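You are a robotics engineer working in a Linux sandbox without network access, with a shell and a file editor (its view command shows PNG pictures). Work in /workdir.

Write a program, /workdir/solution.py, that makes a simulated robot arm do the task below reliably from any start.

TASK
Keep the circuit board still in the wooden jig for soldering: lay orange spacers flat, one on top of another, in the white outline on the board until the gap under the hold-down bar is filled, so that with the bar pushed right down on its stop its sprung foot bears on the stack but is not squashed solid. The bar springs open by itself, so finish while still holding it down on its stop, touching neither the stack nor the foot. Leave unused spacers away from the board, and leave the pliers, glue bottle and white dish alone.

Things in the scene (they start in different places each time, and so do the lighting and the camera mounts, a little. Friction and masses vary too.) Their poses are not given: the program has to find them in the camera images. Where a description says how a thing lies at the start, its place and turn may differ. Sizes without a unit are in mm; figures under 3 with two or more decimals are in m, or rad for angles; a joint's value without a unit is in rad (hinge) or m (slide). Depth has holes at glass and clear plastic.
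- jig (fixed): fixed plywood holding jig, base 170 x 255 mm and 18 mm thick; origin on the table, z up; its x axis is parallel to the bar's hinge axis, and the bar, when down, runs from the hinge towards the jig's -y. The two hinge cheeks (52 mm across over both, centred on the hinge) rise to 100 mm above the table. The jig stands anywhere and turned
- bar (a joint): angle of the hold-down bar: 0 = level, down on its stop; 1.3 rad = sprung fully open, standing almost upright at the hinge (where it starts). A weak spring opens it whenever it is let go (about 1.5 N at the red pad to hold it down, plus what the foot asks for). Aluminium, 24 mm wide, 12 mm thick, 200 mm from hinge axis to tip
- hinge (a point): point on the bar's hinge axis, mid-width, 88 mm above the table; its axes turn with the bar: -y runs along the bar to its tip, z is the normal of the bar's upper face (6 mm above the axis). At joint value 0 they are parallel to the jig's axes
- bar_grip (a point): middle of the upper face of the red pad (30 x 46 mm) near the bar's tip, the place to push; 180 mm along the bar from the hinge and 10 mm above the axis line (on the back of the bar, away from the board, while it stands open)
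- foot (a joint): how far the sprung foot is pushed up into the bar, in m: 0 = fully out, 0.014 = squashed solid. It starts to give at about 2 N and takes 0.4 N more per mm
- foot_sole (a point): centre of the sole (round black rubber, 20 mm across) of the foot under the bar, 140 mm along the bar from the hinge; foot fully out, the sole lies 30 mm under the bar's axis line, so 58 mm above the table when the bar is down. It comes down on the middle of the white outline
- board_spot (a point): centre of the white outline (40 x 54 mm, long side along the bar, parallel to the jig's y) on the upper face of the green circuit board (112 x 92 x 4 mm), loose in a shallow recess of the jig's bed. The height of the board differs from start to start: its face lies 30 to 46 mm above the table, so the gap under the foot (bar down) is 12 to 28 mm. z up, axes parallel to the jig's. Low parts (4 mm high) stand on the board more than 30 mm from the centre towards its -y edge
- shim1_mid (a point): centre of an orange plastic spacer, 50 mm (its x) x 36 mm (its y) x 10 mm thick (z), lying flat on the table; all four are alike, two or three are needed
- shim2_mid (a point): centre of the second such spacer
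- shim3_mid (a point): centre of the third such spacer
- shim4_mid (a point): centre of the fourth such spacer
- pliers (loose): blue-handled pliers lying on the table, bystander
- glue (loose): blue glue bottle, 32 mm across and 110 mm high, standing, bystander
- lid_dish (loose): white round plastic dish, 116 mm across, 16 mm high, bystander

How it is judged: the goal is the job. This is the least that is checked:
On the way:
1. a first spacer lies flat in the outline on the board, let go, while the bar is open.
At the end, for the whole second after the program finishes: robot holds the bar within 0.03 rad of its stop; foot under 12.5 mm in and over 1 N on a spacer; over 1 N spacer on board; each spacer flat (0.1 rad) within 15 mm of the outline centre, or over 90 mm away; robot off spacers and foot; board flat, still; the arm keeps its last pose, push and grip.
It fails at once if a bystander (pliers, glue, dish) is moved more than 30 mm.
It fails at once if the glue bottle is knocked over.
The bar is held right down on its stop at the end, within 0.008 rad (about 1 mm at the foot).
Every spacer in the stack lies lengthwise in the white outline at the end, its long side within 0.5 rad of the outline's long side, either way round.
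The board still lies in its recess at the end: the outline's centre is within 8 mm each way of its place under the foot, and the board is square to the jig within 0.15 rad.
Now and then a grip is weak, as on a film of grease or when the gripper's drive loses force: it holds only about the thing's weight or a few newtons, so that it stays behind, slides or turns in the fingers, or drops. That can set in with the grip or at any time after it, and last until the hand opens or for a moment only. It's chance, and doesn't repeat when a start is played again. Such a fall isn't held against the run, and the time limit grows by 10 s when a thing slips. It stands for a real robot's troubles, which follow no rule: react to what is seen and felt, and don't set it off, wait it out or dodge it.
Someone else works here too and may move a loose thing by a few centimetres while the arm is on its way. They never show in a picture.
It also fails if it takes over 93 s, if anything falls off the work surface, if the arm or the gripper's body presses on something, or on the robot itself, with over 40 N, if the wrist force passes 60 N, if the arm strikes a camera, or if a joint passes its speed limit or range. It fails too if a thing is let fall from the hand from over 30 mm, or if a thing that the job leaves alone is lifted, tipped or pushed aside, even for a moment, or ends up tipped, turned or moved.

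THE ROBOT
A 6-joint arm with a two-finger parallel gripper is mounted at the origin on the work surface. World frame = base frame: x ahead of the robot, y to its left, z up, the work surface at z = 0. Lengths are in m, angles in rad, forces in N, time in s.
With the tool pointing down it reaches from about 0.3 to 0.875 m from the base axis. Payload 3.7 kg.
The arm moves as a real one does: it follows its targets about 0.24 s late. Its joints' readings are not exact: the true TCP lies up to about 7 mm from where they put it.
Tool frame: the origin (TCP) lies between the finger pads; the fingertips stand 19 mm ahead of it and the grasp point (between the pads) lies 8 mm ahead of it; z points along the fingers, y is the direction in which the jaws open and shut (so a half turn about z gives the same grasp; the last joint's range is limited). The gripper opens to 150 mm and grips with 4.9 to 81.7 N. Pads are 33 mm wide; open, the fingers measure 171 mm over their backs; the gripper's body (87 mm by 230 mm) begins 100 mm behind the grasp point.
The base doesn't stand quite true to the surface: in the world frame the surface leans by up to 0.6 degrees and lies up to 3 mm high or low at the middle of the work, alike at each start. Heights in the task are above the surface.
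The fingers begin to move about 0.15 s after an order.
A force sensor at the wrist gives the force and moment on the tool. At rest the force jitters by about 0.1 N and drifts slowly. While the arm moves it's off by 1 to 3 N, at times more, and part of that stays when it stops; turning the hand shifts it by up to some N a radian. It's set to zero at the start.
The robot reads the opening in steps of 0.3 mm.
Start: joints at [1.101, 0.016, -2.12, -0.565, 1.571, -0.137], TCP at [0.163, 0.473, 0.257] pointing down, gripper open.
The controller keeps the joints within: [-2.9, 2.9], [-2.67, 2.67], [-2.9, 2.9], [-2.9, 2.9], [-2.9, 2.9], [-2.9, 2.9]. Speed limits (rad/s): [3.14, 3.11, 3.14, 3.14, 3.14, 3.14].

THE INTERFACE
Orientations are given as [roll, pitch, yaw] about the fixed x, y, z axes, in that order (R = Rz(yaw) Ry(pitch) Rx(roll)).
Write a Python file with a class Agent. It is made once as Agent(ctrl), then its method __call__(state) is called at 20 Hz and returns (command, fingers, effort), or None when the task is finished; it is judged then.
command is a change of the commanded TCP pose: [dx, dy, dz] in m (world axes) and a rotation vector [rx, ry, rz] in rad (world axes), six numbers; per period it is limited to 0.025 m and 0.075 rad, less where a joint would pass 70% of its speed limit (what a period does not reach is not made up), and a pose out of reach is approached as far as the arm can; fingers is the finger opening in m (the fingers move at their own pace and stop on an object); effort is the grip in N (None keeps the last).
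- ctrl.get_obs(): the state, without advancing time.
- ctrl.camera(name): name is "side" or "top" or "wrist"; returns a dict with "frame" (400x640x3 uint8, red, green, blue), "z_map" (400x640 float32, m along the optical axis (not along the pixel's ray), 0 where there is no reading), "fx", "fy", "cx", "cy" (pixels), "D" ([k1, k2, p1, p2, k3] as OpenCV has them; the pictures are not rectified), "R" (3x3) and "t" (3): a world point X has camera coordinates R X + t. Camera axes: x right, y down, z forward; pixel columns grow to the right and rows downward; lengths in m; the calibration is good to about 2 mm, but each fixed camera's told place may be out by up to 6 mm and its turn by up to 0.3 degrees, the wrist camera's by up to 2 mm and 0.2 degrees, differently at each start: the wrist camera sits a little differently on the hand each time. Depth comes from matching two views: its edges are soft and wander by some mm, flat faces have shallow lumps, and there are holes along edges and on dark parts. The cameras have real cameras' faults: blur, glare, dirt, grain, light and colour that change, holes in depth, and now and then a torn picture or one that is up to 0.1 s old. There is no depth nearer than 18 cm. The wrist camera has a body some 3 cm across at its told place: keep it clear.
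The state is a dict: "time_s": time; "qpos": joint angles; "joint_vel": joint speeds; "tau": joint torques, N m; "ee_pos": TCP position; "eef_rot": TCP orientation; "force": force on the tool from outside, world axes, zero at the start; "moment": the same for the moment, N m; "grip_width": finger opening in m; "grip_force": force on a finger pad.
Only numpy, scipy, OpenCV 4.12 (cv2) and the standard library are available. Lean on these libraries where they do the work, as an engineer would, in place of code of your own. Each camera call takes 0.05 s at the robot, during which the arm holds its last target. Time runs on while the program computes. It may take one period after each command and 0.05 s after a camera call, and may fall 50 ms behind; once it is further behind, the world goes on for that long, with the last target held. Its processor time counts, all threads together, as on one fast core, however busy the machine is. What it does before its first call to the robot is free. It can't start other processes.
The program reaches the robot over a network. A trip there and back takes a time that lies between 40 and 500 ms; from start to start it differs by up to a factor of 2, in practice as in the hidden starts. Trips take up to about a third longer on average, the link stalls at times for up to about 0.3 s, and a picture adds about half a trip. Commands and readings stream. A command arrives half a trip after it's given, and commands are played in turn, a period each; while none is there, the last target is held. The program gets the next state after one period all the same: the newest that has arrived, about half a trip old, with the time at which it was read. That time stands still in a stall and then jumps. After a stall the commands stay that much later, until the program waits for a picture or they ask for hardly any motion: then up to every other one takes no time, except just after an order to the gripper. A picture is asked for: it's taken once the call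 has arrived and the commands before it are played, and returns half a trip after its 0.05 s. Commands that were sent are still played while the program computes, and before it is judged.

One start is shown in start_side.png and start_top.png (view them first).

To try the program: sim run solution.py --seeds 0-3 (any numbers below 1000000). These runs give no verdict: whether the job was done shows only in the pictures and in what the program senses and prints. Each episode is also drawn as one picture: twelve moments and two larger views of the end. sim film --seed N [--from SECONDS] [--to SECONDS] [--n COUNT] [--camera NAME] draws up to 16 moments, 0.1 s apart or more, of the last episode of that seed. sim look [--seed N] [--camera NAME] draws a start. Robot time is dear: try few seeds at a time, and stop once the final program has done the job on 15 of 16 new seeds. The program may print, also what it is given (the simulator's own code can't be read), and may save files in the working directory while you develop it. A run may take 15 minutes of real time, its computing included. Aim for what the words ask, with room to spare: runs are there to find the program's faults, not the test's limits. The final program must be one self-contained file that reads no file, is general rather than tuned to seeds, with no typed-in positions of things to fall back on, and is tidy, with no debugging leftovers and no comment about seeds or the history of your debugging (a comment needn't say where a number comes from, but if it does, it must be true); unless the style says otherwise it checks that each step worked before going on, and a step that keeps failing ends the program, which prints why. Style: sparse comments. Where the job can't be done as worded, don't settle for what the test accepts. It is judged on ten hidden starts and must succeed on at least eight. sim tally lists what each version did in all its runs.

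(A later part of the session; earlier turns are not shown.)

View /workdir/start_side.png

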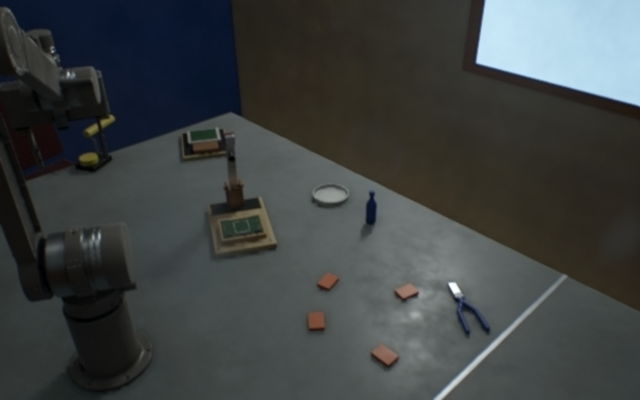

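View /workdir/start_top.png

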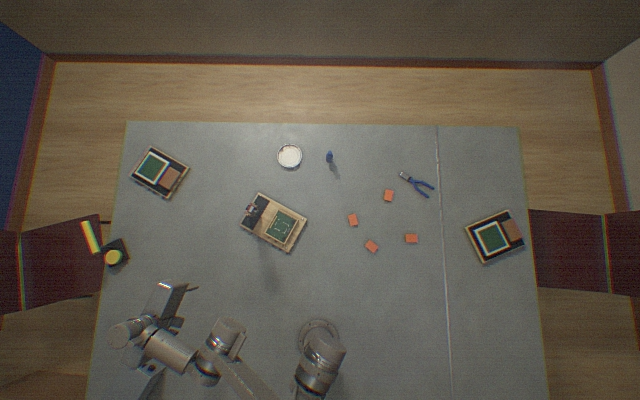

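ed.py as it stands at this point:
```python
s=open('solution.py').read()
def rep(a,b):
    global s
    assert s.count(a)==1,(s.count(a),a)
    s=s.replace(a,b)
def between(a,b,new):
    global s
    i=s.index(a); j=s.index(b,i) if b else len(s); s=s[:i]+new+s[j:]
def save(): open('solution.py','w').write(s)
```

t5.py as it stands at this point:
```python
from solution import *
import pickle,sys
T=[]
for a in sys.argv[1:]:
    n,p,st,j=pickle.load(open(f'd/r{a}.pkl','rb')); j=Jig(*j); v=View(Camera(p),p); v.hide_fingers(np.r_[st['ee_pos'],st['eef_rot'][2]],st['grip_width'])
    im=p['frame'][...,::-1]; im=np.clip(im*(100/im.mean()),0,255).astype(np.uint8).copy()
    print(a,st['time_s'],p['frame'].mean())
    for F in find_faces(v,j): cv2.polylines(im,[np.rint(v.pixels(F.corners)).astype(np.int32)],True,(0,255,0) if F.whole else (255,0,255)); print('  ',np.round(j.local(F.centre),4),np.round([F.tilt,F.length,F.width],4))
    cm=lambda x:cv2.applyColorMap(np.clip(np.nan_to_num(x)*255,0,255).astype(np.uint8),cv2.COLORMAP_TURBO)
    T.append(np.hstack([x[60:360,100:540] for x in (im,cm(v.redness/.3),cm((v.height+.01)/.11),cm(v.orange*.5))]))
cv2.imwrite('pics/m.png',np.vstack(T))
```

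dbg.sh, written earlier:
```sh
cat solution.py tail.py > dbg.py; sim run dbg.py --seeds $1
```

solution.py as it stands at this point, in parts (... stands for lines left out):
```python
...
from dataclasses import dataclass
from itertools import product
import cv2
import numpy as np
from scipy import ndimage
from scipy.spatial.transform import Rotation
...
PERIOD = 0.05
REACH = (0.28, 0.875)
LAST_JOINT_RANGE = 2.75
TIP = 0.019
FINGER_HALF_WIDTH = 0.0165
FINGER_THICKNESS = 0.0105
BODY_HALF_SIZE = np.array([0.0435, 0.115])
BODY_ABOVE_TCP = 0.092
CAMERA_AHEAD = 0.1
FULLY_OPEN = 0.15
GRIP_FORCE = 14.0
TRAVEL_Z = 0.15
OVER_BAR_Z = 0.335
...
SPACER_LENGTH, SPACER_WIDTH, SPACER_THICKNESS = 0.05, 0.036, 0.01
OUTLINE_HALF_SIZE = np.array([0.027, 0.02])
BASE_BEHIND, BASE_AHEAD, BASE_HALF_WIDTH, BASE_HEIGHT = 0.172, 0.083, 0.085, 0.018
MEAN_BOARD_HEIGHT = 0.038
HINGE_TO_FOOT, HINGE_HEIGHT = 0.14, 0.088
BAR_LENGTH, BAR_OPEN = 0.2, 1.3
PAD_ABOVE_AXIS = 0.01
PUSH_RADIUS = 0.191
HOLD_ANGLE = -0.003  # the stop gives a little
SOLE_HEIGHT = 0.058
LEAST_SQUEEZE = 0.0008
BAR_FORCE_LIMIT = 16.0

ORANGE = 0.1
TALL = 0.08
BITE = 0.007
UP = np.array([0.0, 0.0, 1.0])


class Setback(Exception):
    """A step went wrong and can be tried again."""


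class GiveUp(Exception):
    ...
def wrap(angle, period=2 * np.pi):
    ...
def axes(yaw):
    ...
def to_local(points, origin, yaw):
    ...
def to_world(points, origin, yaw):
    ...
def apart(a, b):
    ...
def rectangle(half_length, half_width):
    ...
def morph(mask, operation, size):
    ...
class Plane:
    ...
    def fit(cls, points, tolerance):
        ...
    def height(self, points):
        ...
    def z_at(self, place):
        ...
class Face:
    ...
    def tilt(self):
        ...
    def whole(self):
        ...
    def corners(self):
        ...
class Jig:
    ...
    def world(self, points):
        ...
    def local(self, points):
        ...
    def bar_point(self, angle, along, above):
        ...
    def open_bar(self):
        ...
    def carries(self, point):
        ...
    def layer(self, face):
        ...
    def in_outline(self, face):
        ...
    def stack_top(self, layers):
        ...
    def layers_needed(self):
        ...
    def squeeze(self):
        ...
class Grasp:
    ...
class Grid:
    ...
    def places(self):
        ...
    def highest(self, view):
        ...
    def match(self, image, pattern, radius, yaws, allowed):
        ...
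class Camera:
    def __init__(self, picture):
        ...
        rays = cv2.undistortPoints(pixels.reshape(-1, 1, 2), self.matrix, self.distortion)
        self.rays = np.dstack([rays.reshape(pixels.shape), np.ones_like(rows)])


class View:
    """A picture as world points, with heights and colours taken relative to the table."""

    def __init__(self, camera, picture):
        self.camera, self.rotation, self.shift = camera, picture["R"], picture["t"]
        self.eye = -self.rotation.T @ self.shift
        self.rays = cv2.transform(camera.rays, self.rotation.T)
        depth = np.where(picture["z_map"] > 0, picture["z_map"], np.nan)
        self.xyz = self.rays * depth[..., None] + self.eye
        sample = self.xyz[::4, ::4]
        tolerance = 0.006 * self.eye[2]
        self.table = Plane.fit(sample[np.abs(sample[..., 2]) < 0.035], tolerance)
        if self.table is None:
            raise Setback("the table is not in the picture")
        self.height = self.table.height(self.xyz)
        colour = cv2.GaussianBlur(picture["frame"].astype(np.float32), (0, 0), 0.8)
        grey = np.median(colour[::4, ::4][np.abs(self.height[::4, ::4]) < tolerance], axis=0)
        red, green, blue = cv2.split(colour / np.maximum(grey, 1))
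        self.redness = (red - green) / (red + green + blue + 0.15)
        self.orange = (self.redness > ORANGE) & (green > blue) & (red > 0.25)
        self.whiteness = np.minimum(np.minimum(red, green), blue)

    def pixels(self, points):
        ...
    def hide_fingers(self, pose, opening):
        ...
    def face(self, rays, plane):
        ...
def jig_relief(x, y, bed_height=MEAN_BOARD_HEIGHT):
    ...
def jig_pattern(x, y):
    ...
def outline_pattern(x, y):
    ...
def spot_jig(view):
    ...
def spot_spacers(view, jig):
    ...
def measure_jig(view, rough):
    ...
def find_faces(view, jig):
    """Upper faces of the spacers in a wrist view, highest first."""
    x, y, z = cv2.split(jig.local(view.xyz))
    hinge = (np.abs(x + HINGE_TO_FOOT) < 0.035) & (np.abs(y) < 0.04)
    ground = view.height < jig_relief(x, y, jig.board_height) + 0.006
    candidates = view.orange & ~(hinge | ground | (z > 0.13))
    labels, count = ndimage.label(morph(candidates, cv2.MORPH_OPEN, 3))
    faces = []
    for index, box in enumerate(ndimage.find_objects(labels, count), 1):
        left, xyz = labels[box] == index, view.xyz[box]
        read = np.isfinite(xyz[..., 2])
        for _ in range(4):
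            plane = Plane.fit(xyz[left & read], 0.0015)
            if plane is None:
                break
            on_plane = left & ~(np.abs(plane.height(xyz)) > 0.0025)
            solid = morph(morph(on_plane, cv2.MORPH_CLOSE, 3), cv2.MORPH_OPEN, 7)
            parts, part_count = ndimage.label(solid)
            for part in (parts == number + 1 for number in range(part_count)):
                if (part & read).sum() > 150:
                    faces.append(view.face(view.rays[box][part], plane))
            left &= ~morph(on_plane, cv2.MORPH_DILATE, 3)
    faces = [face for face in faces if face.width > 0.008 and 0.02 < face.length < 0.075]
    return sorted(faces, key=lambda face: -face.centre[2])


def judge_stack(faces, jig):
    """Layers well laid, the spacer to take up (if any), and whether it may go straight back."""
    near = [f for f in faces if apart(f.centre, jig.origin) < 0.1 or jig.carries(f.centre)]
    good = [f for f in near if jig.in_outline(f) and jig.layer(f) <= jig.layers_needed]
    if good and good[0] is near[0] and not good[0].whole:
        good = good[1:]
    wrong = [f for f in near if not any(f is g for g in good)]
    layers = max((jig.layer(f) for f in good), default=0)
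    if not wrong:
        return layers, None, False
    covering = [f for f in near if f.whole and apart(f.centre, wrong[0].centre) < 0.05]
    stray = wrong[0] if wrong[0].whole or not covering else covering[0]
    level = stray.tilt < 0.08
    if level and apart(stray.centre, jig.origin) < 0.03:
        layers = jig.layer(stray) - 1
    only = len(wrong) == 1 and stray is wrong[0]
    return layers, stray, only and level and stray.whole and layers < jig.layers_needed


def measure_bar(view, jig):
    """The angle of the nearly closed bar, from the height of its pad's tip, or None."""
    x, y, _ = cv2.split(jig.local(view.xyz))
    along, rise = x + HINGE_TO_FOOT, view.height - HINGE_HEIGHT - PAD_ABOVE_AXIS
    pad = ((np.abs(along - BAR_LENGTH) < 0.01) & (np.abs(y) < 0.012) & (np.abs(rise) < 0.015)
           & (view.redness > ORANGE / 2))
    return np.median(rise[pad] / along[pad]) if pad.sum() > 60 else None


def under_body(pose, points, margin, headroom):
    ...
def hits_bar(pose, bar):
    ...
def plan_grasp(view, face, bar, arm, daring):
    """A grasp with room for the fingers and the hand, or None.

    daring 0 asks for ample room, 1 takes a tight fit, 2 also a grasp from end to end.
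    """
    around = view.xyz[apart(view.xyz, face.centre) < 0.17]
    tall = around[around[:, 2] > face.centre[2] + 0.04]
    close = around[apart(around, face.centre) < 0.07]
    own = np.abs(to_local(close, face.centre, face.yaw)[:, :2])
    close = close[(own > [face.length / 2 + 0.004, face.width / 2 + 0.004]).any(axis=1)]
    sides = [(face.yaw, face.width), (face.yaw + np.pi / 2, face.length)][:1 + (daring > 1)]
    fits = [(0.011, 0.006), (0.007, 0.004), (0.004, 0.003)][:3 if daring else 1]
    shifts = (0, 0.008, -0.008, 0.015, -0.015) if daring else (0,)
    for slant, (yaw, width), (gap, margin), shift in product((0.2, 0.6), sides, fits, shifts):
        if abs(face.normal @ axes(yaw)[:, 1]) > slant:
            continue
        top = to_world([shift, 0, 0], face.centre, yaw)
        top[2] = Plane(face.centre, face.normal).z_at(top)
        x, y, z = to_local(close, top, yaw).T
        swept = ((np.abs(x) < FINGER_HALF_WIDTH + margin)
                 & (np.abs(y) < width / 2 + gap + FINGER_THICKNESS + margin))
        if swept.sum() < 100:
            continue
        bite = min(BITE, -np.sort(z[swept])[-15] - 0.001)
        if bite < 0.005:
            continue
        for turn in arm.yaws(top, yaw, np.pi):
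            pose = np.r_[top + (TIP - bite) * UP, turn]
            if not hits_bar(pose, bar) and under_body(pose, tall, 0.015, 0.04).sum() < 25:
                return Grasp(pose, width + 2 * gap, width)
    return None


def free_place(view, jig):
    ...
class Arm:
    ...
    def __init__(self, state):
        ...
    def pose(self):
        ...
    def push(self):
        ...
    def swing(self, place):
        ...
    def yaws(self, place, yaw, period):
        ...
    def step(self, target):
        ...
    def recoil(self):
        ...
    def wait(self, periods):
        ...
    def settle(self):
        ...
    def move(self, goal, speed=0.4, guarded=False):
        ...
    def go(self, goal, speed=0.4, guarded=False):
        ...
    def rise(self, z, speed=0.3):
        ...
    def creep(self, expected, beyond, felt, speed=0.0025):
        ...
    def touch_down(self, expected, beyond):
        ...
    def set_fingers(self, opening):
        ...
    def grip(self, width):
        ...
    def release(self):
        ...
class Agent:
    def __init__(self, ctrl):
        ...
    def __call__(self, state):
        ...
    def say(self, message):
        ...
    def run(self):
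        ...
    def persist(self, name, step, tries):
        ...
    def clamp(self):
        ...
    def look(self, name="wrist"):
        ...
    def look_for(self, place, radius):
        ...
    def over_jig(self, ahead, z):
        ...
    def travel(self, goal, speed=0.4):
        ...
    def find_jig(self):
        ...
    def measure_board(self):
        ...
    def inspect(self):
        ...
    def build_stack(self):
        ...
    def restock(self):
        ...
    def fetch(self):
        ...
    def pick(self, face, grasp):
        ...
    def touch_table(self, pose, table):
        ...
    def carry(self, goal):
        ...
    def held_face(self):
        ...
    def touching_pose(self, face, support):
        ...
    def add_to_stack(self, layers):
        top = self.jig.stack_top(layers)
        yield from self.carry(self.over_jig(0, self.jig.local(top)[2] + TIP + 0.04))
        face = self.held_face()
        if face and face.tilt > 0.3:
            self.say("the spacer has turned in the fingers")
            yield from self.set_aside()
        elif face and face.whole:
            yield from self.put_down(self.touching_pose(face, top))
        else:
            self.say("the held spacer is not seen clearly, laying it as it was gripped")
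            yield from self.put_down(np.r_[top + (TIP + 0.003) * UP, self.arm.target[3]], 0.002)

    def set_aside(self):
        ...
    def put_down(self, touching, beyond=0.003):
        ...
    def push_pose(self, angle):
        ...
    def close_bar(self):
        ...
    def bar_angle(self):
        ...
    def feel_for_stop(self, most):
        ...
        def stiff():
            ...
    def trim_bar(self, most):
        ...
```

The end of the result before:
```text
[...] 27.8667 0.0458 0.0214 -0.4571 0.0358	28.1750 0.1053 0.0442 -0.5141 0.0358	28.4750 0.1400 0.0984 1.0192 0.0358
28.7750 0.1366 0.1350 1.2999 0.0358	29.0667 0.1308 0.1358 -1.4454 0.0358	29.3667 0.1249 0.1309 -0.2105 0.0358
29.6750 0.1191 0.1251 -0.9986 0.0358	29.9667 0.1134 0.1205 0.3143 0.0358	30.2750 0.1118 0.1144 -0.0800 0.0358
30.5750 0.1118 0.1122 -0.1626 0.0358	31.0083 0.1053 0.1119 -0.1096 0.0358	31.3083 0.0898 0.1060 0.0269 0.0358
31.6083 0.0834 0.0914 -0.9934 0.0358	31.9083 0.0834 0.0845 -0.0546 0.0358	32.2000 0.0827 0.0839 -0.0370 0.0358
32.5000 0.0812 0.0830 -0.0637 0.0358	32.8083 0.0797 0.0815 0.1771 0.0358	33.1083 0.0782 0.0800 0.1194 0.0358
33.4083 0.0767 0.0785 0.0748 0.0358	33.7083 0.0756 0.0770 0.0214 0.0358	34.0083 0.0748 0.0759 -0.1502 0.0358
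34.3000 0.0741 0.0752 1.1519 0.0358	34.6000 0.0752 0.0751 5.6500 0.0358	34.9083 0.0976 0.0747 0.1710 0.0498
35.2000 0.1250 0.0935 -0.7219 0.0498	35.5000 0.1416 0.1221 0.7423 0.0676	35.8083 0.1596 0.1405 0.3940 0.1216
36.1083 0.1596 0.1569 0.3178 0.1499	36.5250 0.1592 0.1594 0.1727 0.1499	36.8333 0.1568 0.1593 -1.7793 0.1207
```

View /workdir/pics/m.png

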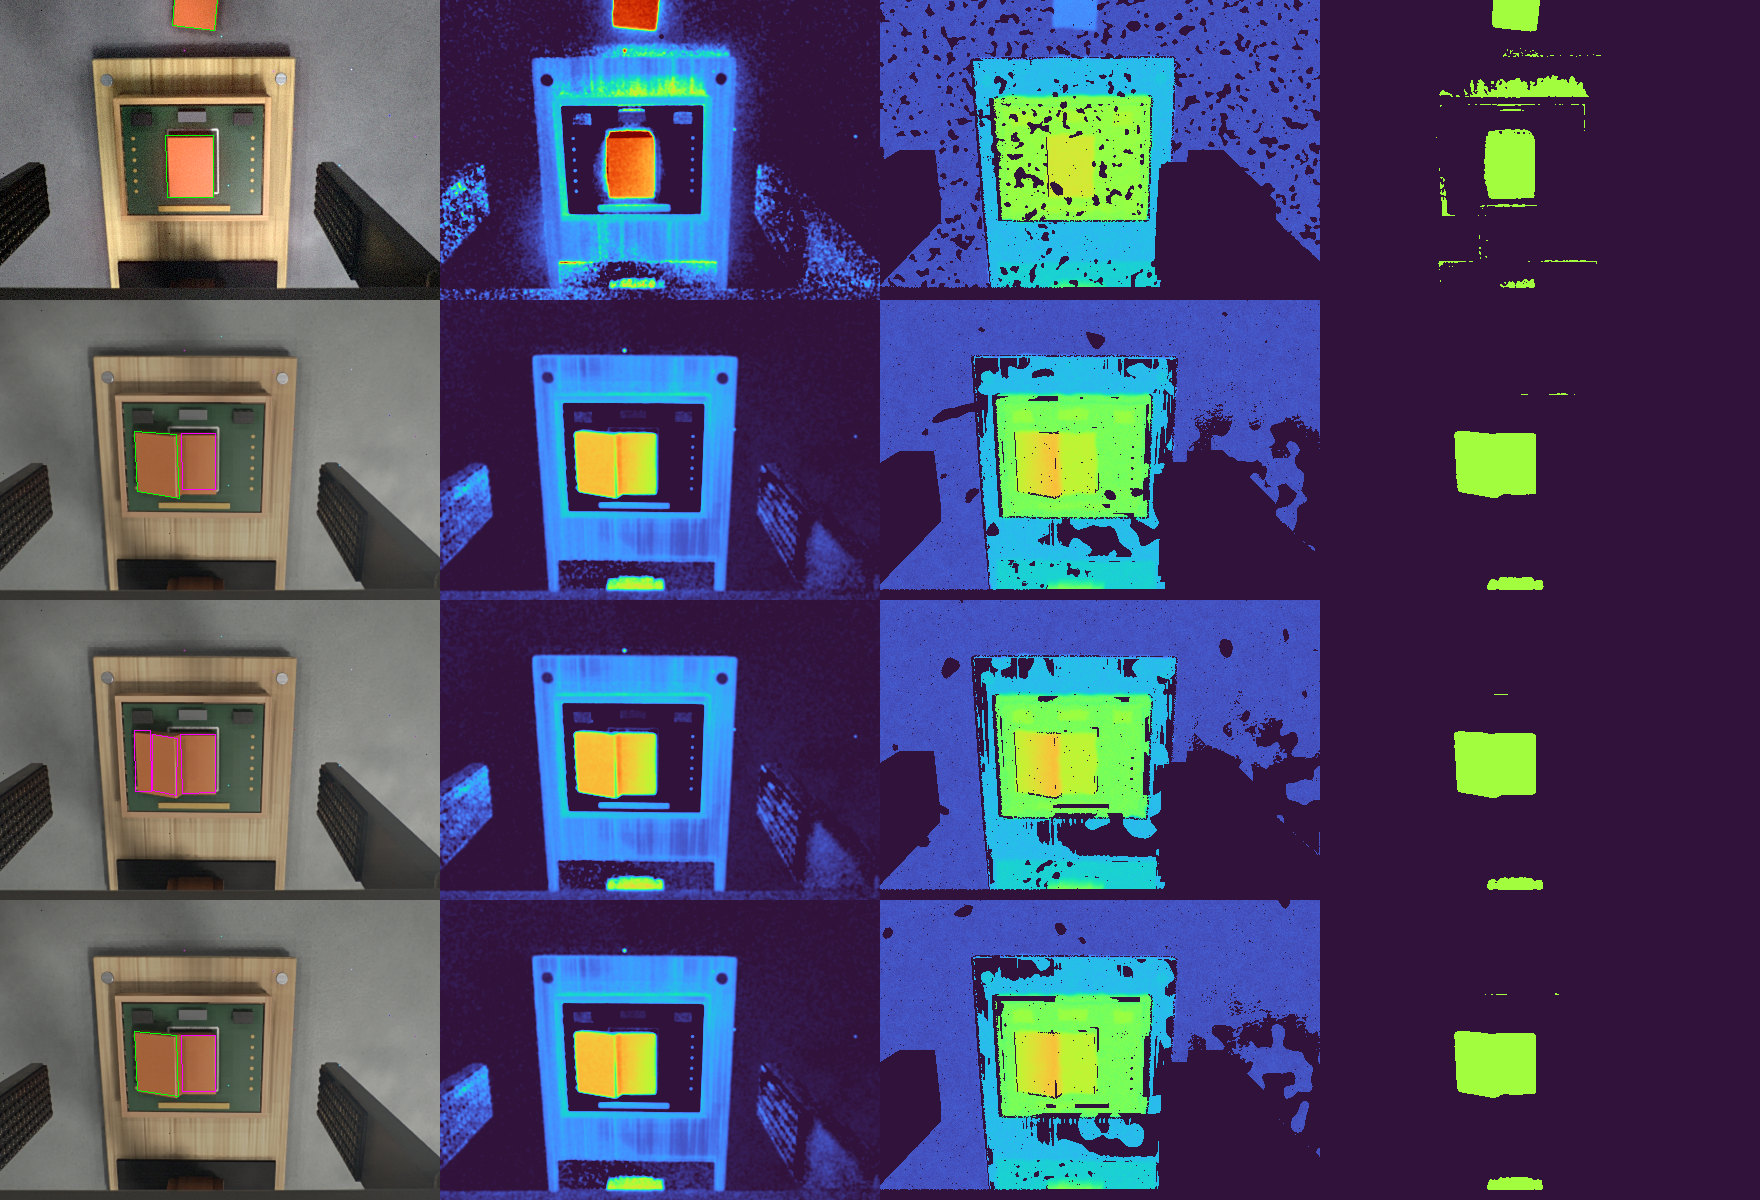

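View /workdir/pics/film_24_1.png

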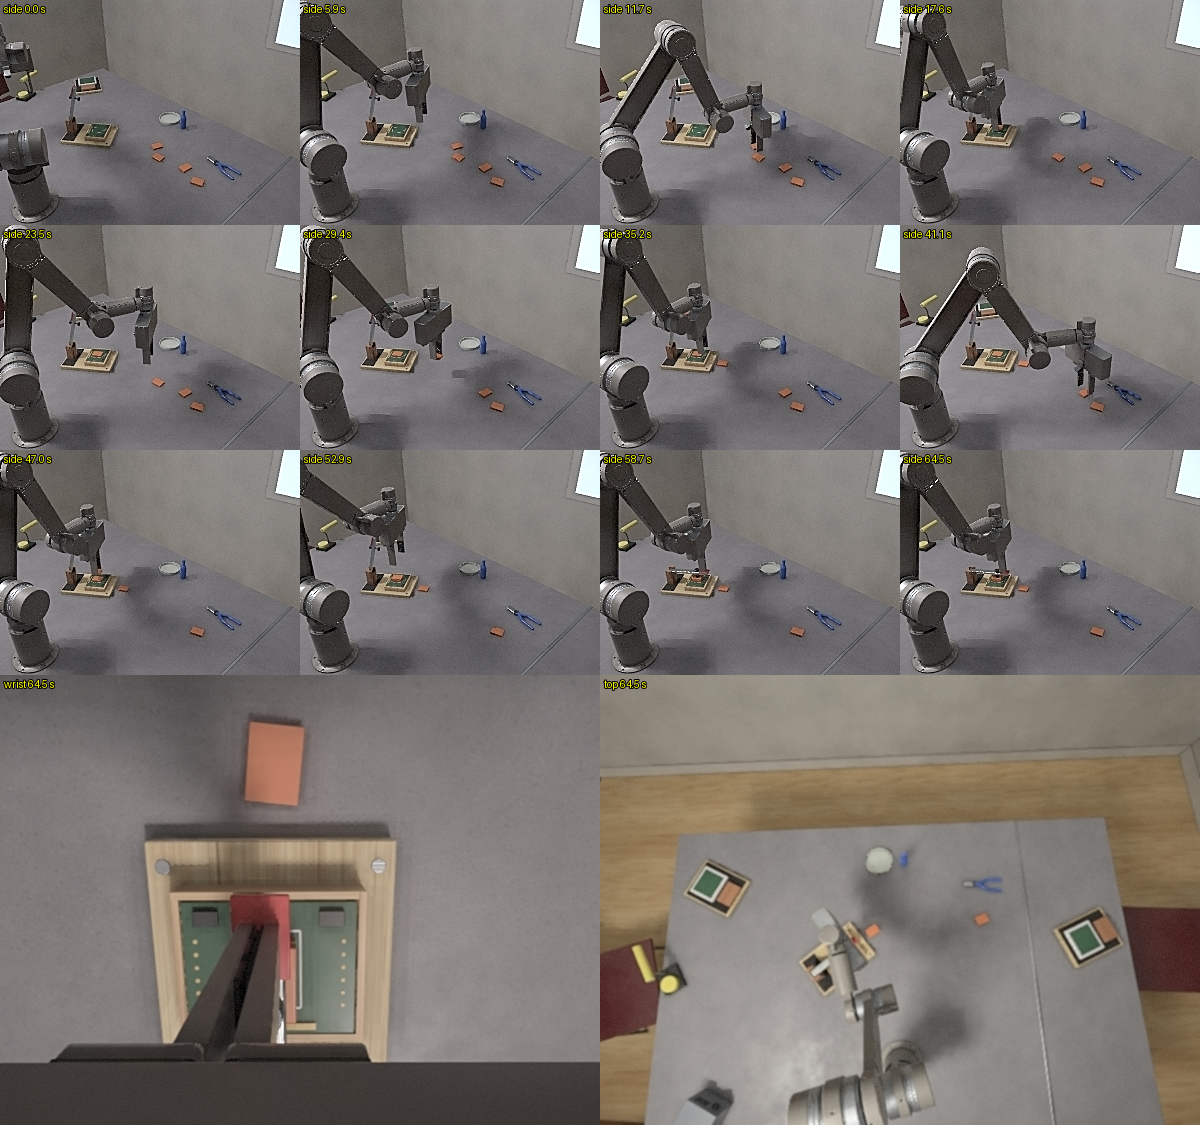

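```bash
cd /workdir; python3 - <<'E'
from ed import *
between("            parts, part_count = ndimage.label(solid)","    faces = [face for face in faces if",'''            parts, part_count = ndimage.label(solid)
            sizes = np.bincount(parts[read], minlength=part_count + 2)[1:]
            if sizes.max() > 150:
                on_plane = parts == 1 + np.argmax(sizes)
                plane = Plane.fit(xyz[on_plane & read], 0.0015) or plane
                faces.append(view.face(view.rays[box][on_plane], plane))
            left &= ~morph(on_plane, cv2.MORPH_DILATE, 3)
''')
between("        if swept.sum() < 100:","        if bite < 0.005",'''        if swept.sum() < 100 and not daring:
            continue
        obstacle = np.sort(z[swept])[-15] if swept.sum() >= 15 else -np.inf
        bite = min(BITE, -obstacle - 0.001)
''')
between("    level = stray.tilt < 0.08\n","def measure_bar",'''    if stray.tilt < 0.08 and apart(stray.centre, jig.origin) < 0.03:
        layers = jig.layer(stray) - 1
    only = len(wrong) == 1 and stray is wrong[0]
    usable = stray.whole and stray.tilt < MOST_TILT and layers < jig.layers_needed
    return layers, stray, only and usable


''')
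rep("face.tilt > 0.3:","face.tilt > MOST_TILT:")
rep("BITE = 0.007\n","BITE = 0.007  # fingertips below the spacer's upper face\nMOST_TILT = 0.45\n")
rep("def __init__(self, camera, picture):","def __init__(self, camera, picture):")
rep("""        tolerance = 0.006 * self.eye[2]
        self.table = Plane.fit(sample[np.abs(sample[..., 2]) < 0.035], tolerance)
""","""        tolerance, band = 0.006 * self.eye[2], 0.008 + 0.02 * self.eye[2]
        self.table = Plane.fit(sample[np.abs(sample[..., 2]) < band], tolerance)
""")
save()
E
python3 t5.py 030125/11 030125/12 030125/13 030125/14 030125/17 030125/18;  sh dbg.sh 9-14 | grep -v '  jig \['
```

```text
030125/11 37.425 136.25963932291666
   [0.0012 0.0285 0.0554] [0.3916 0.0507 0.035 ]
   [-0.0007 -0.0043  0.0492] [0.0039 0.0489 0.027 ]
030125/12 37.425 134.876296875
   [0.0012 0.0285 0.0554] [0.393  0.0505 0.0355]
   [-0.0005 -0.0044  0.0491] [0.0144 0.0489 0.0273]
030125/13 38.0 136.36889583333334
   [0.0013 0.0286 0.0553] [0.397  0.0505 0.0349]
   [ 0.0002 -0.0044  0.0492] [0.0122 0.0489 0.0275]
030125/14 38.0 136.39525390625
   [0.0015 0.0287 0.0553] [0.3973 0.0506 0.035 ]
   [ 0.0002 -0.0047  0.0491] [0.0041 0.049  0.0269]
030125/17 39.125 136.36394270833333
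   [0.0011 0.0284 0.0555] [0.3948 0.0501 0.0349]
   [-0.0006 -0.0044  0.0492] [0.0096 0.049  0.0276]
030125/18 39.125 136.40958723958335
   [0.0015 0.0213 0.0584] [0.397  0.0506 0.05  ]
   [ 0.0002 -0.0047  0.0492] [0.0078 0.0489 0.0284]
seed 9: ran (47.71 s, 0.32 s of it while the program computed)
  peaks (forces smoothed over 0.04 s; joint_speed as a share of its limit): {'wrist_N': 12.45, 'joint_speed': 0.33}; upsets: ['shim1 was moved 22 mm at 6.2 s']
  printed:
    d/r019082
      4.4 s  board 43.7 mm high: 2 spacers will push the foot in by 5.7 mm
      5.5 s  0 in the outline, fetching another
             face [ 0.1 -1.1 53.6] yaw -0.002 tilt 0.012 size 49.2 36.5
     21.5 s  1 in the outline, fetching another
             face [-1.2 -1.1 63.6] yaw -0.002 tilt 0.008 size 50.5 36.6
     35.6 s  2 in the outline, the gap is filled
     45.7 s  holding the bar on its stop: -0.0022 rad, 5.2 N
             lift 0.00011452914556688031 end: off stop -0.4 mm [-3.5925 -0.8478  5.0978]
seed 10: ran (48.98 s, 0.34 s of it while the program computed)
  peaks (forces smoothed over 0.04 s; joint_speed as a share of its limit): {'wrist_N': 12.56, 'joint_speed': 0.5}
  printed:
    d/r503483
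      4.0 s  board 40.9 mm high: 2 spacers will push the foot in by 2.9 mm
      5.2 s  0 in the outline, fetching another
             face [-0.1  1.2 50.8] yaw -0.004 tilt 0.004 size 50.5 35.5
     22.2 s  1 in the outline, fetching another
             face [-0.3  0.9 60.8] yaw -0.004 tilt 0.004 size 50.8 36.8
     36.8 s  2 in the outline, the gap is filled
     47.0 s  holding the bar on its stop: -0.0035 rad, 5.5 N
             lift 0.0014759713950216586 end: off stop -0.5 mm [-1.8404 -4.6656  5.5634]
seed 11: ran (73.28 s, 0.32 s of it while the program computed)
  peaks (forces smoothed over 0.04 s; joint_speed as a share of its limit): {'wrist_N': 10.43, 'joint_speed': 0.55}
  printed:
    d/r002249
      4.8 s  board 30.9 mm high: 3 spacers will push the foot in by 2.9 mm
      6.0 s  0 in the outline, fetching another
             face [-1.  -1.6 40.6] yaw -0.002 tilt 0.007 size 50.2 35.4
     24.4 s  1 in the outline, fetching another
             face [-2.  -1.1 50.8] yaw -0.002 tilt 0.011 size 50.6 36.6
     45.5 s  2 in the outline, fetching another
             face [-2.  -1.  60.8] yaw -0.002 tilt 0.012 size 50.8 37.1
     60.7 s  3 in the outline, the gap is filled
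     71.3 s  holding the bar on its stop: -0.0050 rad, 5.5 N
             lift 0.00039937372333864393 end: off stop -0.9 mm [-2.3245 -2.1907  5.8016]
seed 12: ran (49.03 s, 0.32 s of it while the program computed)
  peaks (forces smoothed over 0.04 s; joint_speed as a share of its limit): {'wrist_N': 12.21, 'joint_speed': 0.46}
  printed:
    d/r728612
      5.4 s  board 40.7 mm high: 2 spacers will push the foot in by 2.7 mm
      6.5 s  0 in the outline, fetching another
     17.6 s  the held spacer is not seen clearly, laying it as it was gripped
             face [ 0.2  0.8 50.5] yaw -0.003 tilt 0.008 size 49.5 35.5
     23.1 s  1 in the outline, fetching another
     31.3 s  the held spacer is not seen clearly, laying it as it was gripped
             face [-0.9 -0.1 60.6] yaw 0.116 tilt 0.003 size 50.3 37.1
     37.0 s  2 in the outline, the gap is filled
     47.0 s  holding the bar on its stop: -0.0021 rad, 5.1 N
             lift -0.0004014470057564492 end: off stop -0.3 mm [-1.092   0.0644  5.5245]
seed 13: ran (51.8 s, 0.29 s of it while the program computed)
  peaks (forces smoothed over 0.04 s; joint_speed as a share of its limit): {'wrist_N': 11.74, 'joint_speed': 0.44}; upsets: ['shim1 was moved 32 mm at 6.1 s']
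  printed:
    d/r584443
      4.1 s  board 39.7 mm high: 2 spacers will push the foot in by 1.7 mm
      5.2 s  0 in the outline, fetching another
             face [-0.5 -1.5 49.5] yaw -0.002 tilt 0.012 size 50.5 35.6
     23.6 s  1 in the outline, fetching another
             face [-1.  -1.4 59.5] yaw -0.002 tilt 0.016 size 50.0 36.0
     39.6 s  2 in the outline, the gap is filled
     49.9 s  holding the bar on its stop: -0.0024 rad, 4.0 N
             lift -0.0005914263554856698 end: off stop -0.6 mm [ 3.4385 -2.249   4.0487]
seed 14: ran (50.03 s, 0.29 s of it while the program computed)
  peaks (forces smoothed over 0.04 s; joint_speed as a share of its limit): {'wrist_N': 11.43, 'joint_speed': 0.41}
  printed:
    d/r587585
      3.9 s  board 42.1 mm high: 2 spacers will push the foot in by 4.1 mm
      5.0 s  0 in the outline, fetching another
             face [ 0.2  0.2 51.9] yaw -0.031 tilt 0.006 size 49.5 35.0
     22.2 s  1 in the outline, fetching another
             face [-0.8 -0.5 61.8] yaw -0.003 tilt 0.007 size 50.5 36.2
     37.7 s  2 in the outline, the gap is filled
     48.1 s  holding the bar on its stop: -0.0038 rad, 5.7 N
             lift -0.00013153053144505553 end: off stop -0.9 mm [-0.7262 -0.8418  5.6449]
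seed 9 drawn, picture: /workdir/pics/film_30_9.png
seed 10 drawn, picture: /workdir/pics/film_30_10.png
seed 11 drawn, picture: /workdir/pics/film_30_11.png
seed 12 drawn, picture: /workdir/pics/film_30_12.png
seed 13 drawn, picture: /workdir/pics/film_30_13.png
seed 14 drawn, picture: /workdir/pics/film_30_14.png
6 run
```

```bash
cd /workdir; python3 t5.py 728612/05 728612/06 728612/12 728612/15; awk '$1>24&&$1<46&&NR%8==0{print $1,$2,$3,$4,$5,"|",$6,$7,$8,$9,$12,$13}' d/r002249/log.txt
```

View /workdir/pics/m.png

```text
728612/05 10.825 23.3631640625
   [ 0.3234 -0.162   0.0105] [0.013  0.0513 0.0364]
   [ 0.2314 -0.0058  0.0101] [0.0068 0.0507 0.037 ]
   [ 0.3908 -0.0392  0.0093] [0.0129 0.0511 0.0363]
728612/06 17.55 24.587055989583334
728612/12 31.3333 24.467890625
   [ 0.0212 -0.0009  0.0508] [0.0871 0.0357 0.0097]
728612/15 37.05 25.099493489583335
   [-0.0009 -0.0001  0.061 ] [0.003  0.0503 0.0371]
24.2667 0.4707 0.0236 0.1597 -1.8599 | 0.4716 0.0252 0.1582 -1.8603 -0.2300 0.1499
24.8333 0.4707 0.0236 0.2108 -1.8599 | 0.4701 0.0239 0.1612 -1.8598 -0.5472 0.1499
25.2333 0.4707 0.0236 0.3204 -1.8599 | 0.4725 0.0236 0.2304 -1.8599 1.3204 0.1499
25.7667 0.4536 0.0486 0.3307 -1.6878 | 0.4715 0.0238 0.3312 -1.8570 0.6270 0.1499
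26.1750 0.3990 0.1283 0.3169 -1.1370 | 0.4430 0.0644 0.3274 -1.5790 1.1406 0.1499
26.5667 0.3443 0.2081 0.3030 -0.5863 | 0.3917 0.1402 0.3148 -1.0600 1.0064 0.1499
26.9667 0.2896 0.2879 0.2892 -0.0356 | 0.3374 0.2197 0.3011 -0.5100 -1.0785 0.1499
27.3750 0.2350 0.3677 0.2754 0.5152 | 0.2819 0.3008 0.2879 0.0524 -1.1134 0.1499
27.7667 0.1803 0.4475 0.2616 1.0659 | 0.2282 0.3782 0.2737 0.5919 2.3723 0.1499
28.1667 0.1632 0.4724 0.2573 1.2380 | 0.1773 0.4517 0.2607 1.0996 0.2590 0.1499
28.5667 0.1632 0.4724 0.2573 1.2380 | 0.1641 0.4710 0.2578 1.2304 0.2558 0.1499
29.0917 0.1836 0.3881 0.2449 1.2430 | 0.1647 0.4670 0.2563 1.2409 0.3516 0.1392
29.4833 0.2199 0.2381 0.2229 1.2520 | 0.1915 0.3643 0.2425 1.2472 1.4802 0.0706
29.8917 0.2562 0.0881 0.2009 1.2610 | 0.2295 0.2163 0.2218 1.2565 0.7045 0.0581
30.3000 0.2925 -0.0619 0.1789 1.2700 | 0.2674 0.0648 0.1987 1.2638 0.1656 0.0581
30.6917 0.3288 -0.2119 0.1569 1.2789 | 0.3016 -0.0804 0.1775 1.2704 0.7818 0.0581
31.0917 0.3401 -0.2588 0.1500 1.2817 | 0.3329 -0.2197 0.1571 1.2775 -1.6581 0.0581
31.4917 0.3401 -0.2588 0.1500 1.2817 | 0.3398 -0.2561 0.1510 1.2823 0.0651 0.0581
32.0250 0.3546 -0.2316 0.1500 1.0110 | 0.3411 -0.2572 0.1504 1.2579 0.1958 0.0572
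32.4250 0.3601 -0.2211 0.1500 0.9069 | 0.3562 -0.2298 0.1499 0.9880 -0.2574 0.0572
32.8250 0.3601 -0.2211 0.1500 0.9069 | 0.3600 -0.2217 0.1501 0.9103 -0.0999 0.0572
33.2250 0.3601 -0.2211 0.1011 0.9069 | 0.3611 -0.2218 0.1486 0.9069 1.0562 0.0572
33.6250 0.3601 -0.2211 0.0413 0.9069 | 0.3618 -0.2223 0.0885 0.9069 0.6533 0.0572
34.0250 0.3601 -0.2211 0.0413 0.9069 | 0.3599 -0.2207 0.0439 0.9069 -0.3014 0.0572
34.5583 0.3600 -0.2212 0.0373 0.9069 | 0.3604 -0.2211 0.0418 0.9069 0.2723 0.0572
34.9583 0.3595 -0.2214 0.0225 0.9069 | 0.3602 -0.2210 0.0342 0.9068 -0.0023 0.0572
35.3583 0.3595 -0.2214 0.0221 0.9069 | 0.3596 -0.2210 0.0231 0.9071 -0.3845 0.0572
35.7583 0.3595 -0.2214 0.0221 0.9069 | 0.3597 -0.2214 0.0225 0.9069 0.3801 0.0474
36.1583 0.3595 -0.2214 0.0385 0.9069 | 0.3597 -0.2214 0.0225 0.9069 1.8665 0.0358
36.5583 0.3595 -0.2214 0.1154 0.9069 | 0.3586 -0.2204 0.0504 0.9068 -1.2118 0.0358
36.9583 0.3624 -0.2150 0.1390 0.8377 | 0.3606 -0.2221 0.1211 0.9069 -0.6229 0.0358
37.3583 0.3841 -0.1663 0.1314 0.3189 | 0.3660 -0.2074 0.1372 0.7428 0.6281 0.0358
37.7500 0.4072 -0.1144 0.1234 -0.2344 | 0.3868 -0.1606 0.1310 0.2497 0.3261 0.0358
38.1583 0.4302 -0.0625 0.1153 -0.7878 | 0.4095 -0.1075 0.1222 -0.3128 -1.5658 0.0358
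38.5583 0.4533 -0.0106 0.1072 -1.3411 | 0.4326 -0.0559 0.1143 -0.8660 -0.3700 0.0358
38.9667 0.4736 0.0348 0.1002 -1.8253 | 0.4563 -0.0031 0.1061 -1.4308 -0.6292 0.0358
39.3583 0.4750 0.0380 0.0996 -1.8599 | 0.4724 0.0332 0.1006 -1.8098 0.7631 0.0358
39.7583 0.4750 0.0380 0.0991 -1.8598 | 0.4748 0.0376 0.1000 -1.8582 -0.2618 0.0358
40.2833 0.4751 0.0377 0.0771 -1.8585 | 0.4760 0.0380 0.0967 -1.8597 0.1537 0.0358
40.6917 0.4751 0.0376 0.0712 -1.8582 | 0.4747 0.0381 0.0751 -1.8580 -0.1478 0.0358
41.0917 0.4751 0.0376 0.0712 -1.8582 | 0.4753 0.0379 0.0719 -1.8578 -0.0387 0.0358
41.4833 0.4751 0.0376 0.0692 -1.8582 | 0.4752 0.0377 0.0711 -1.8581 -0.2367 0.0358
41.8833 0.4751 0.0376 0.0672 -1.8582 | 0.4752 0.0377 0.0691 -1.8581 -0.0984 0.0358
42.2833 0.4751 0.0376 0.0652 -1.8582 | 0.4752 0.0377 0.0671 -1.8582 -0.1218 0.0358
42.6917 0.4751 0.0376 0.0634 -1.8582 | 0.4752 0.0377 0.0651 -1.8582 -0.1203 0.0358
43.0833 0.4751 0.0376 0.0625 -1.8582 | 0.4752 0.0377 0.0636 -1.8582 0.1151 0.0358
43.4833 0.4751 0.0376 0.0631 -1.8582 | 0.4756 0.0377 0.0631 -1.8581 5.2760 0.0358
43.8833 0.4751 0.0376 0.0868 -1.8582 | 0.4748 0.0377 0.0626 -1.8582 0.0172 0.0498
44.2833 0.4751 0.0376 0.1283 -1.8582 | 0.4752 0.0377 0.0979 -1.8581 1.9679 0.0498
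44.6833 0.4725 0.0294 0.1515 -1.8592 | 0.4750 0.0377 0.1318 -1.8581 0.6233 0.0936
45.0833 0.4707 0.0236 0.1597 -1.8599 | 0.4726 0.0308 0.1489 -1.8589 0.5035 0.1496
45.4833 0.4717 0.0207 0.1596 -1.8599 | 0.4709 0.0242 0.1593 -1.8599 0.1741 0.1499
```

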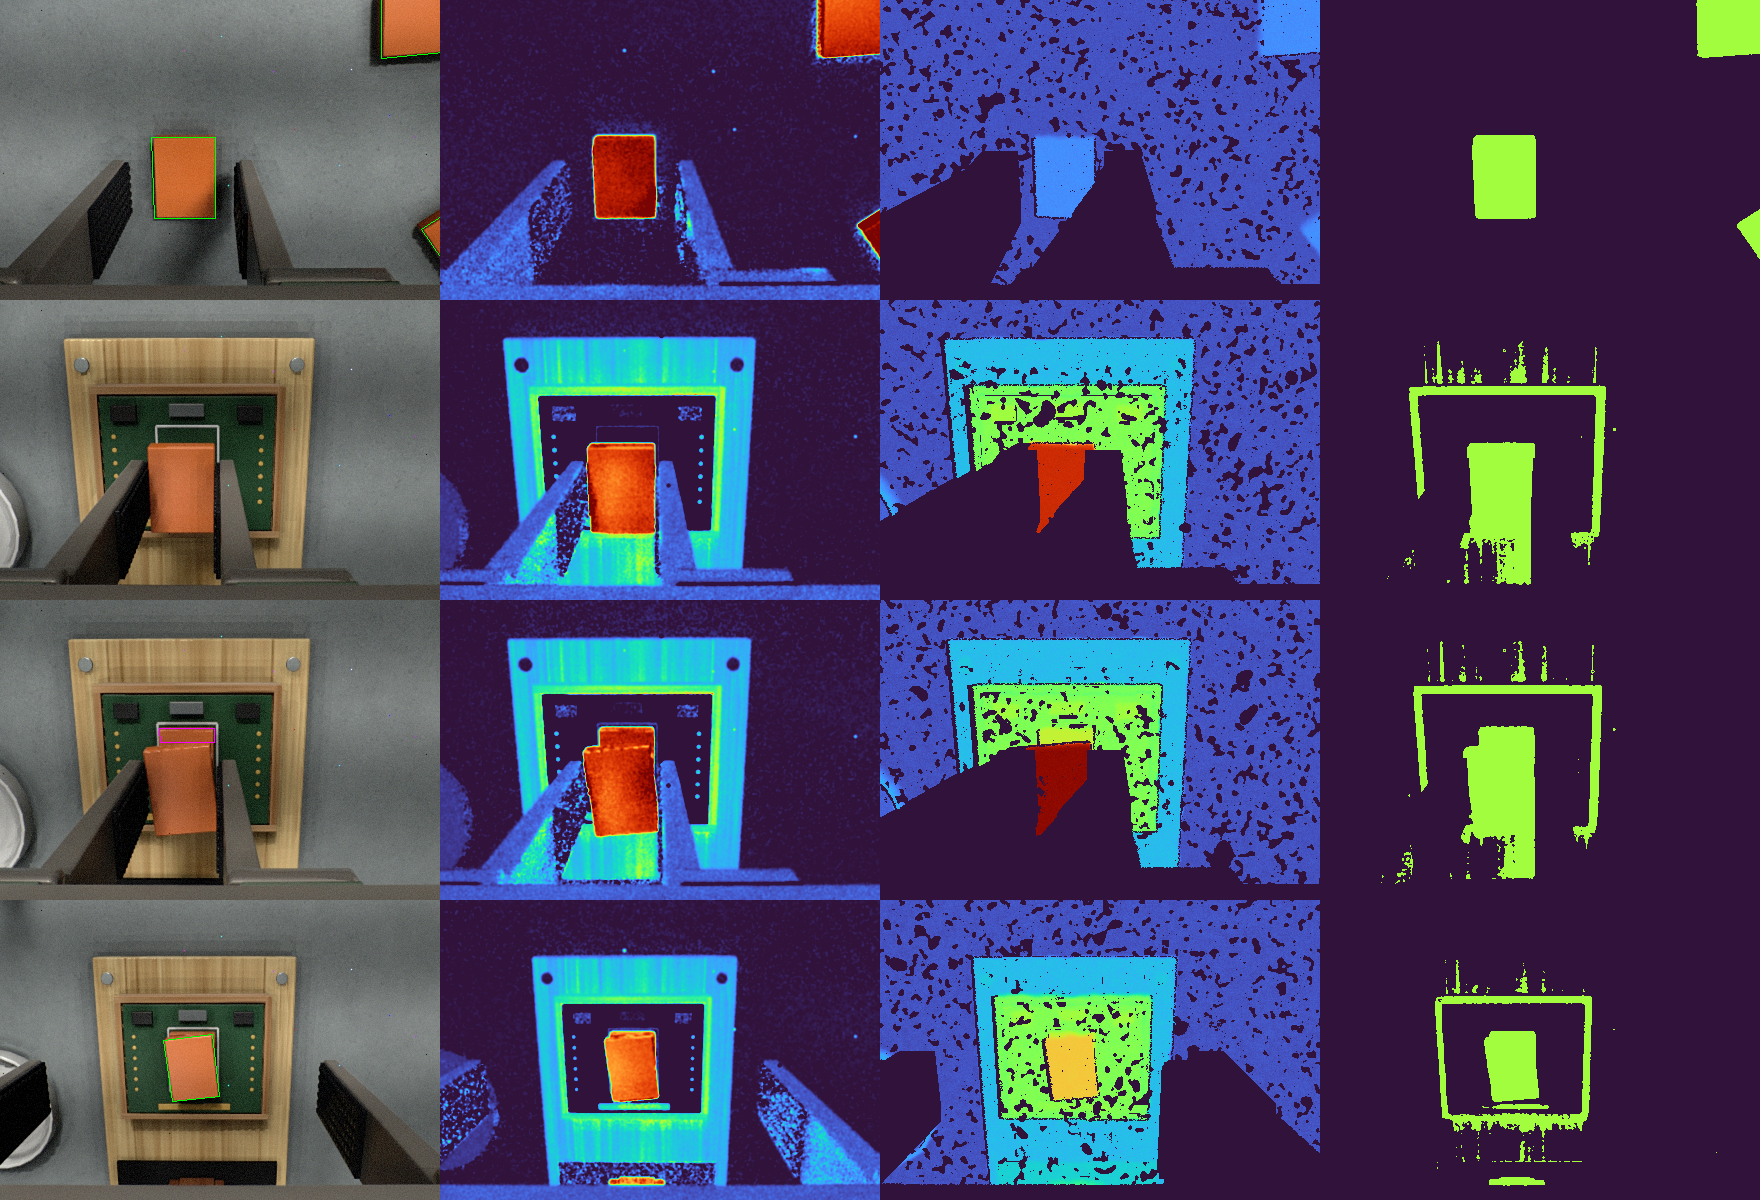

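```bash
cd /workdir; cat > t6.py <<'E'
from solution import *
import pickle,glob
np.set_printoptions(precision=3,suppress=True,linewidth=200)
cam=None
for d in sorted(glob.glob('d/r*')):
    prev=None; out=[]; held=[]
    for f in sorted(glob.glob(d+'/*.pkl')):
        n,p,st,j=pickle.load(open(f,'rb'))
        if n=='top':
            v=View(Camera(p),p); J=Jig(*j) if j else spot_jig(v); out.append('top%d'%len(spot_spacers(v,J)))
        if n!='wrist': continue
        cam=cam or Camera(p); v=View(cam,p); v.hide_fingers(np.r_[st['ee_pos'],st['eef_rot'][2]],st['grip_width']); F=find_faces(v,Jig(*j))
        F=[x for x in F if apart(x.centre,st['ee_pos'])<.07]
        if .03<st['grip_width']<.045: held.append('(%.1f: '%(st['grip_width']*1e3)+('%.2f %.1f %.1f)'%(wrap(F[0].yaw-st['eef_rot'][2],np.pi),F[0].length*1e3,F[0].width*1e3) if F else '-)'))
        elif F and st['ee_pos'][2]<.05: out.append('%.3f'%wrap(F[0].yaw-st['eef_rot'][2],np.pi))
    print(d,*out,'|',*held)
E
python3 t6.py; python3 t5.py 728612/10 102862/08; python3 - <<'E'
from solution import *
import pickle
n,p,st,j=pickle.load(open('d/r002249/00.pkl','rb')); v=View(Camera(p),p)
cm=lambda x:cv2.applyColorMap(np.clip(np.nan_to_num(x)*255,0,255).astype(np.uint8),cv2.COLORMAP_TURBO)
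a=cv2.resize(np.hstack([x[170:280,320:430] for x in (p['frame'][...,::-1],cm(v.redness/.3),cm((v.height+.01)/.11),cm(v.orange*.5))]),None,fx=4,fy=4,interpolation=0)
cv2.imwrite('pics/m.png',np.vstack([a,cv2.imread('pics/m.png')]))
E
```

View /workdir/pics/m.png

```text
d/r002249 top0 top1 -0.003 top0 top3 -0.002 -0.002 | (35.8: -0.06 52.1 33.5) (35.8: -0.06 52.8 33.8) (35.8: -0.04 51.9 33.8)
d/r006665 top4 -0.000 0.001 | (35.8: -0.04 52.2 34.3) (35.8: 0.00 51.9 34.4) (35.8: 0.00 52.4 34.2) (35.8: 0.00 52.2 34.3)
d/r019082 top4 -0.003 -0.000 | (35.8: 0.00 50.6 33.7) (35.8: -0.04 52.0 33.6)
d/r030125 top4 -0.002 -0.004 | (35.8: -0.04 51.1 34.1) (35.8: -0.04 52.7 33.9)
d/r102862 top4 -0.004 0.073 -0.000 | (35.8: -0.02 52.0 33.7) (36.4: 0.01 51.4 34.6) (36.1: -0.00 51.3 34.1)
d/r193132 top4 -0.003 0.005 -0.001 | (35.8: 0.00 52.3 33.8) (35.8: 0.00 52.1 33.5) (35.8: -0.04 52.9 33.8)
d/r222588 top4 -0.043 -0.001 -0.002 -0.002 -0.002 | (35.8: -0.00 50.8 33.9) (35.8: -0.00 52.3 33.8) (35.8: -0.00 51.2 33.9)
d/r451091 top4 -0.002 -0.002 -0.002 | (35.8: -0.00 53.6 34.4) (35.8: -0.00 54.4 35.1) (35.8: -0.02 53.0 34.4)
d/r503483 top4 -0.003 -0.002 | (35.8: -0.01 50.9 34.1) (35.8: 0.00 49.9 34.4)
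d/r584443 top4 0.009 -0.001 | (35.8: -0.04 51.9 33.8) (35.8: -0.04 52.1 33.7)
d/r587585 top4 -0.003 0.005 | (35.8: 0.00 52.4 33.8) (35.8: 0.00 52.0 33.7)
d/r728612 top4 -0.003 0.129 | (35.8: -) (35.8: -) (35.8: -) (38.1: -1.57 35.7 9.7) (38.1: 1.54 36.5 9.7) (38.1: 1.57 34.5 10.9)
d/r736820 top4 0.000 0.002 -0.000 -0.001 | (36.1: -0.01 51.7 34.1) (35.8: -) (35.8: 0.00 46.1 35.2) (35.8: -0.01 51.2 34.5) (35.8: -0.01 52.5 34.1) (36.1: -0.01 52.0 34.3)
d/r929143 top4 -0.002 0.000 0.001 | (36.1: -0.04 50.4 33.3) (35.8: -0.04 51.0 33.2) (35.8: -0.04 51.4 33.1)
728612/10 24.6333 23.51226953125
   [ 0.1819 -0.1773  0.0113] [0.0079 0.0477 0.037 ]
102862/08 20.95 103.32327473958334
   [3.824e-01 1.000e-04 9.000e-03] [0.0154 0.0476 0.0347]
   [ 0.489  -0.0622  0.0083] [0.0084 0.0486 0.0345]
```

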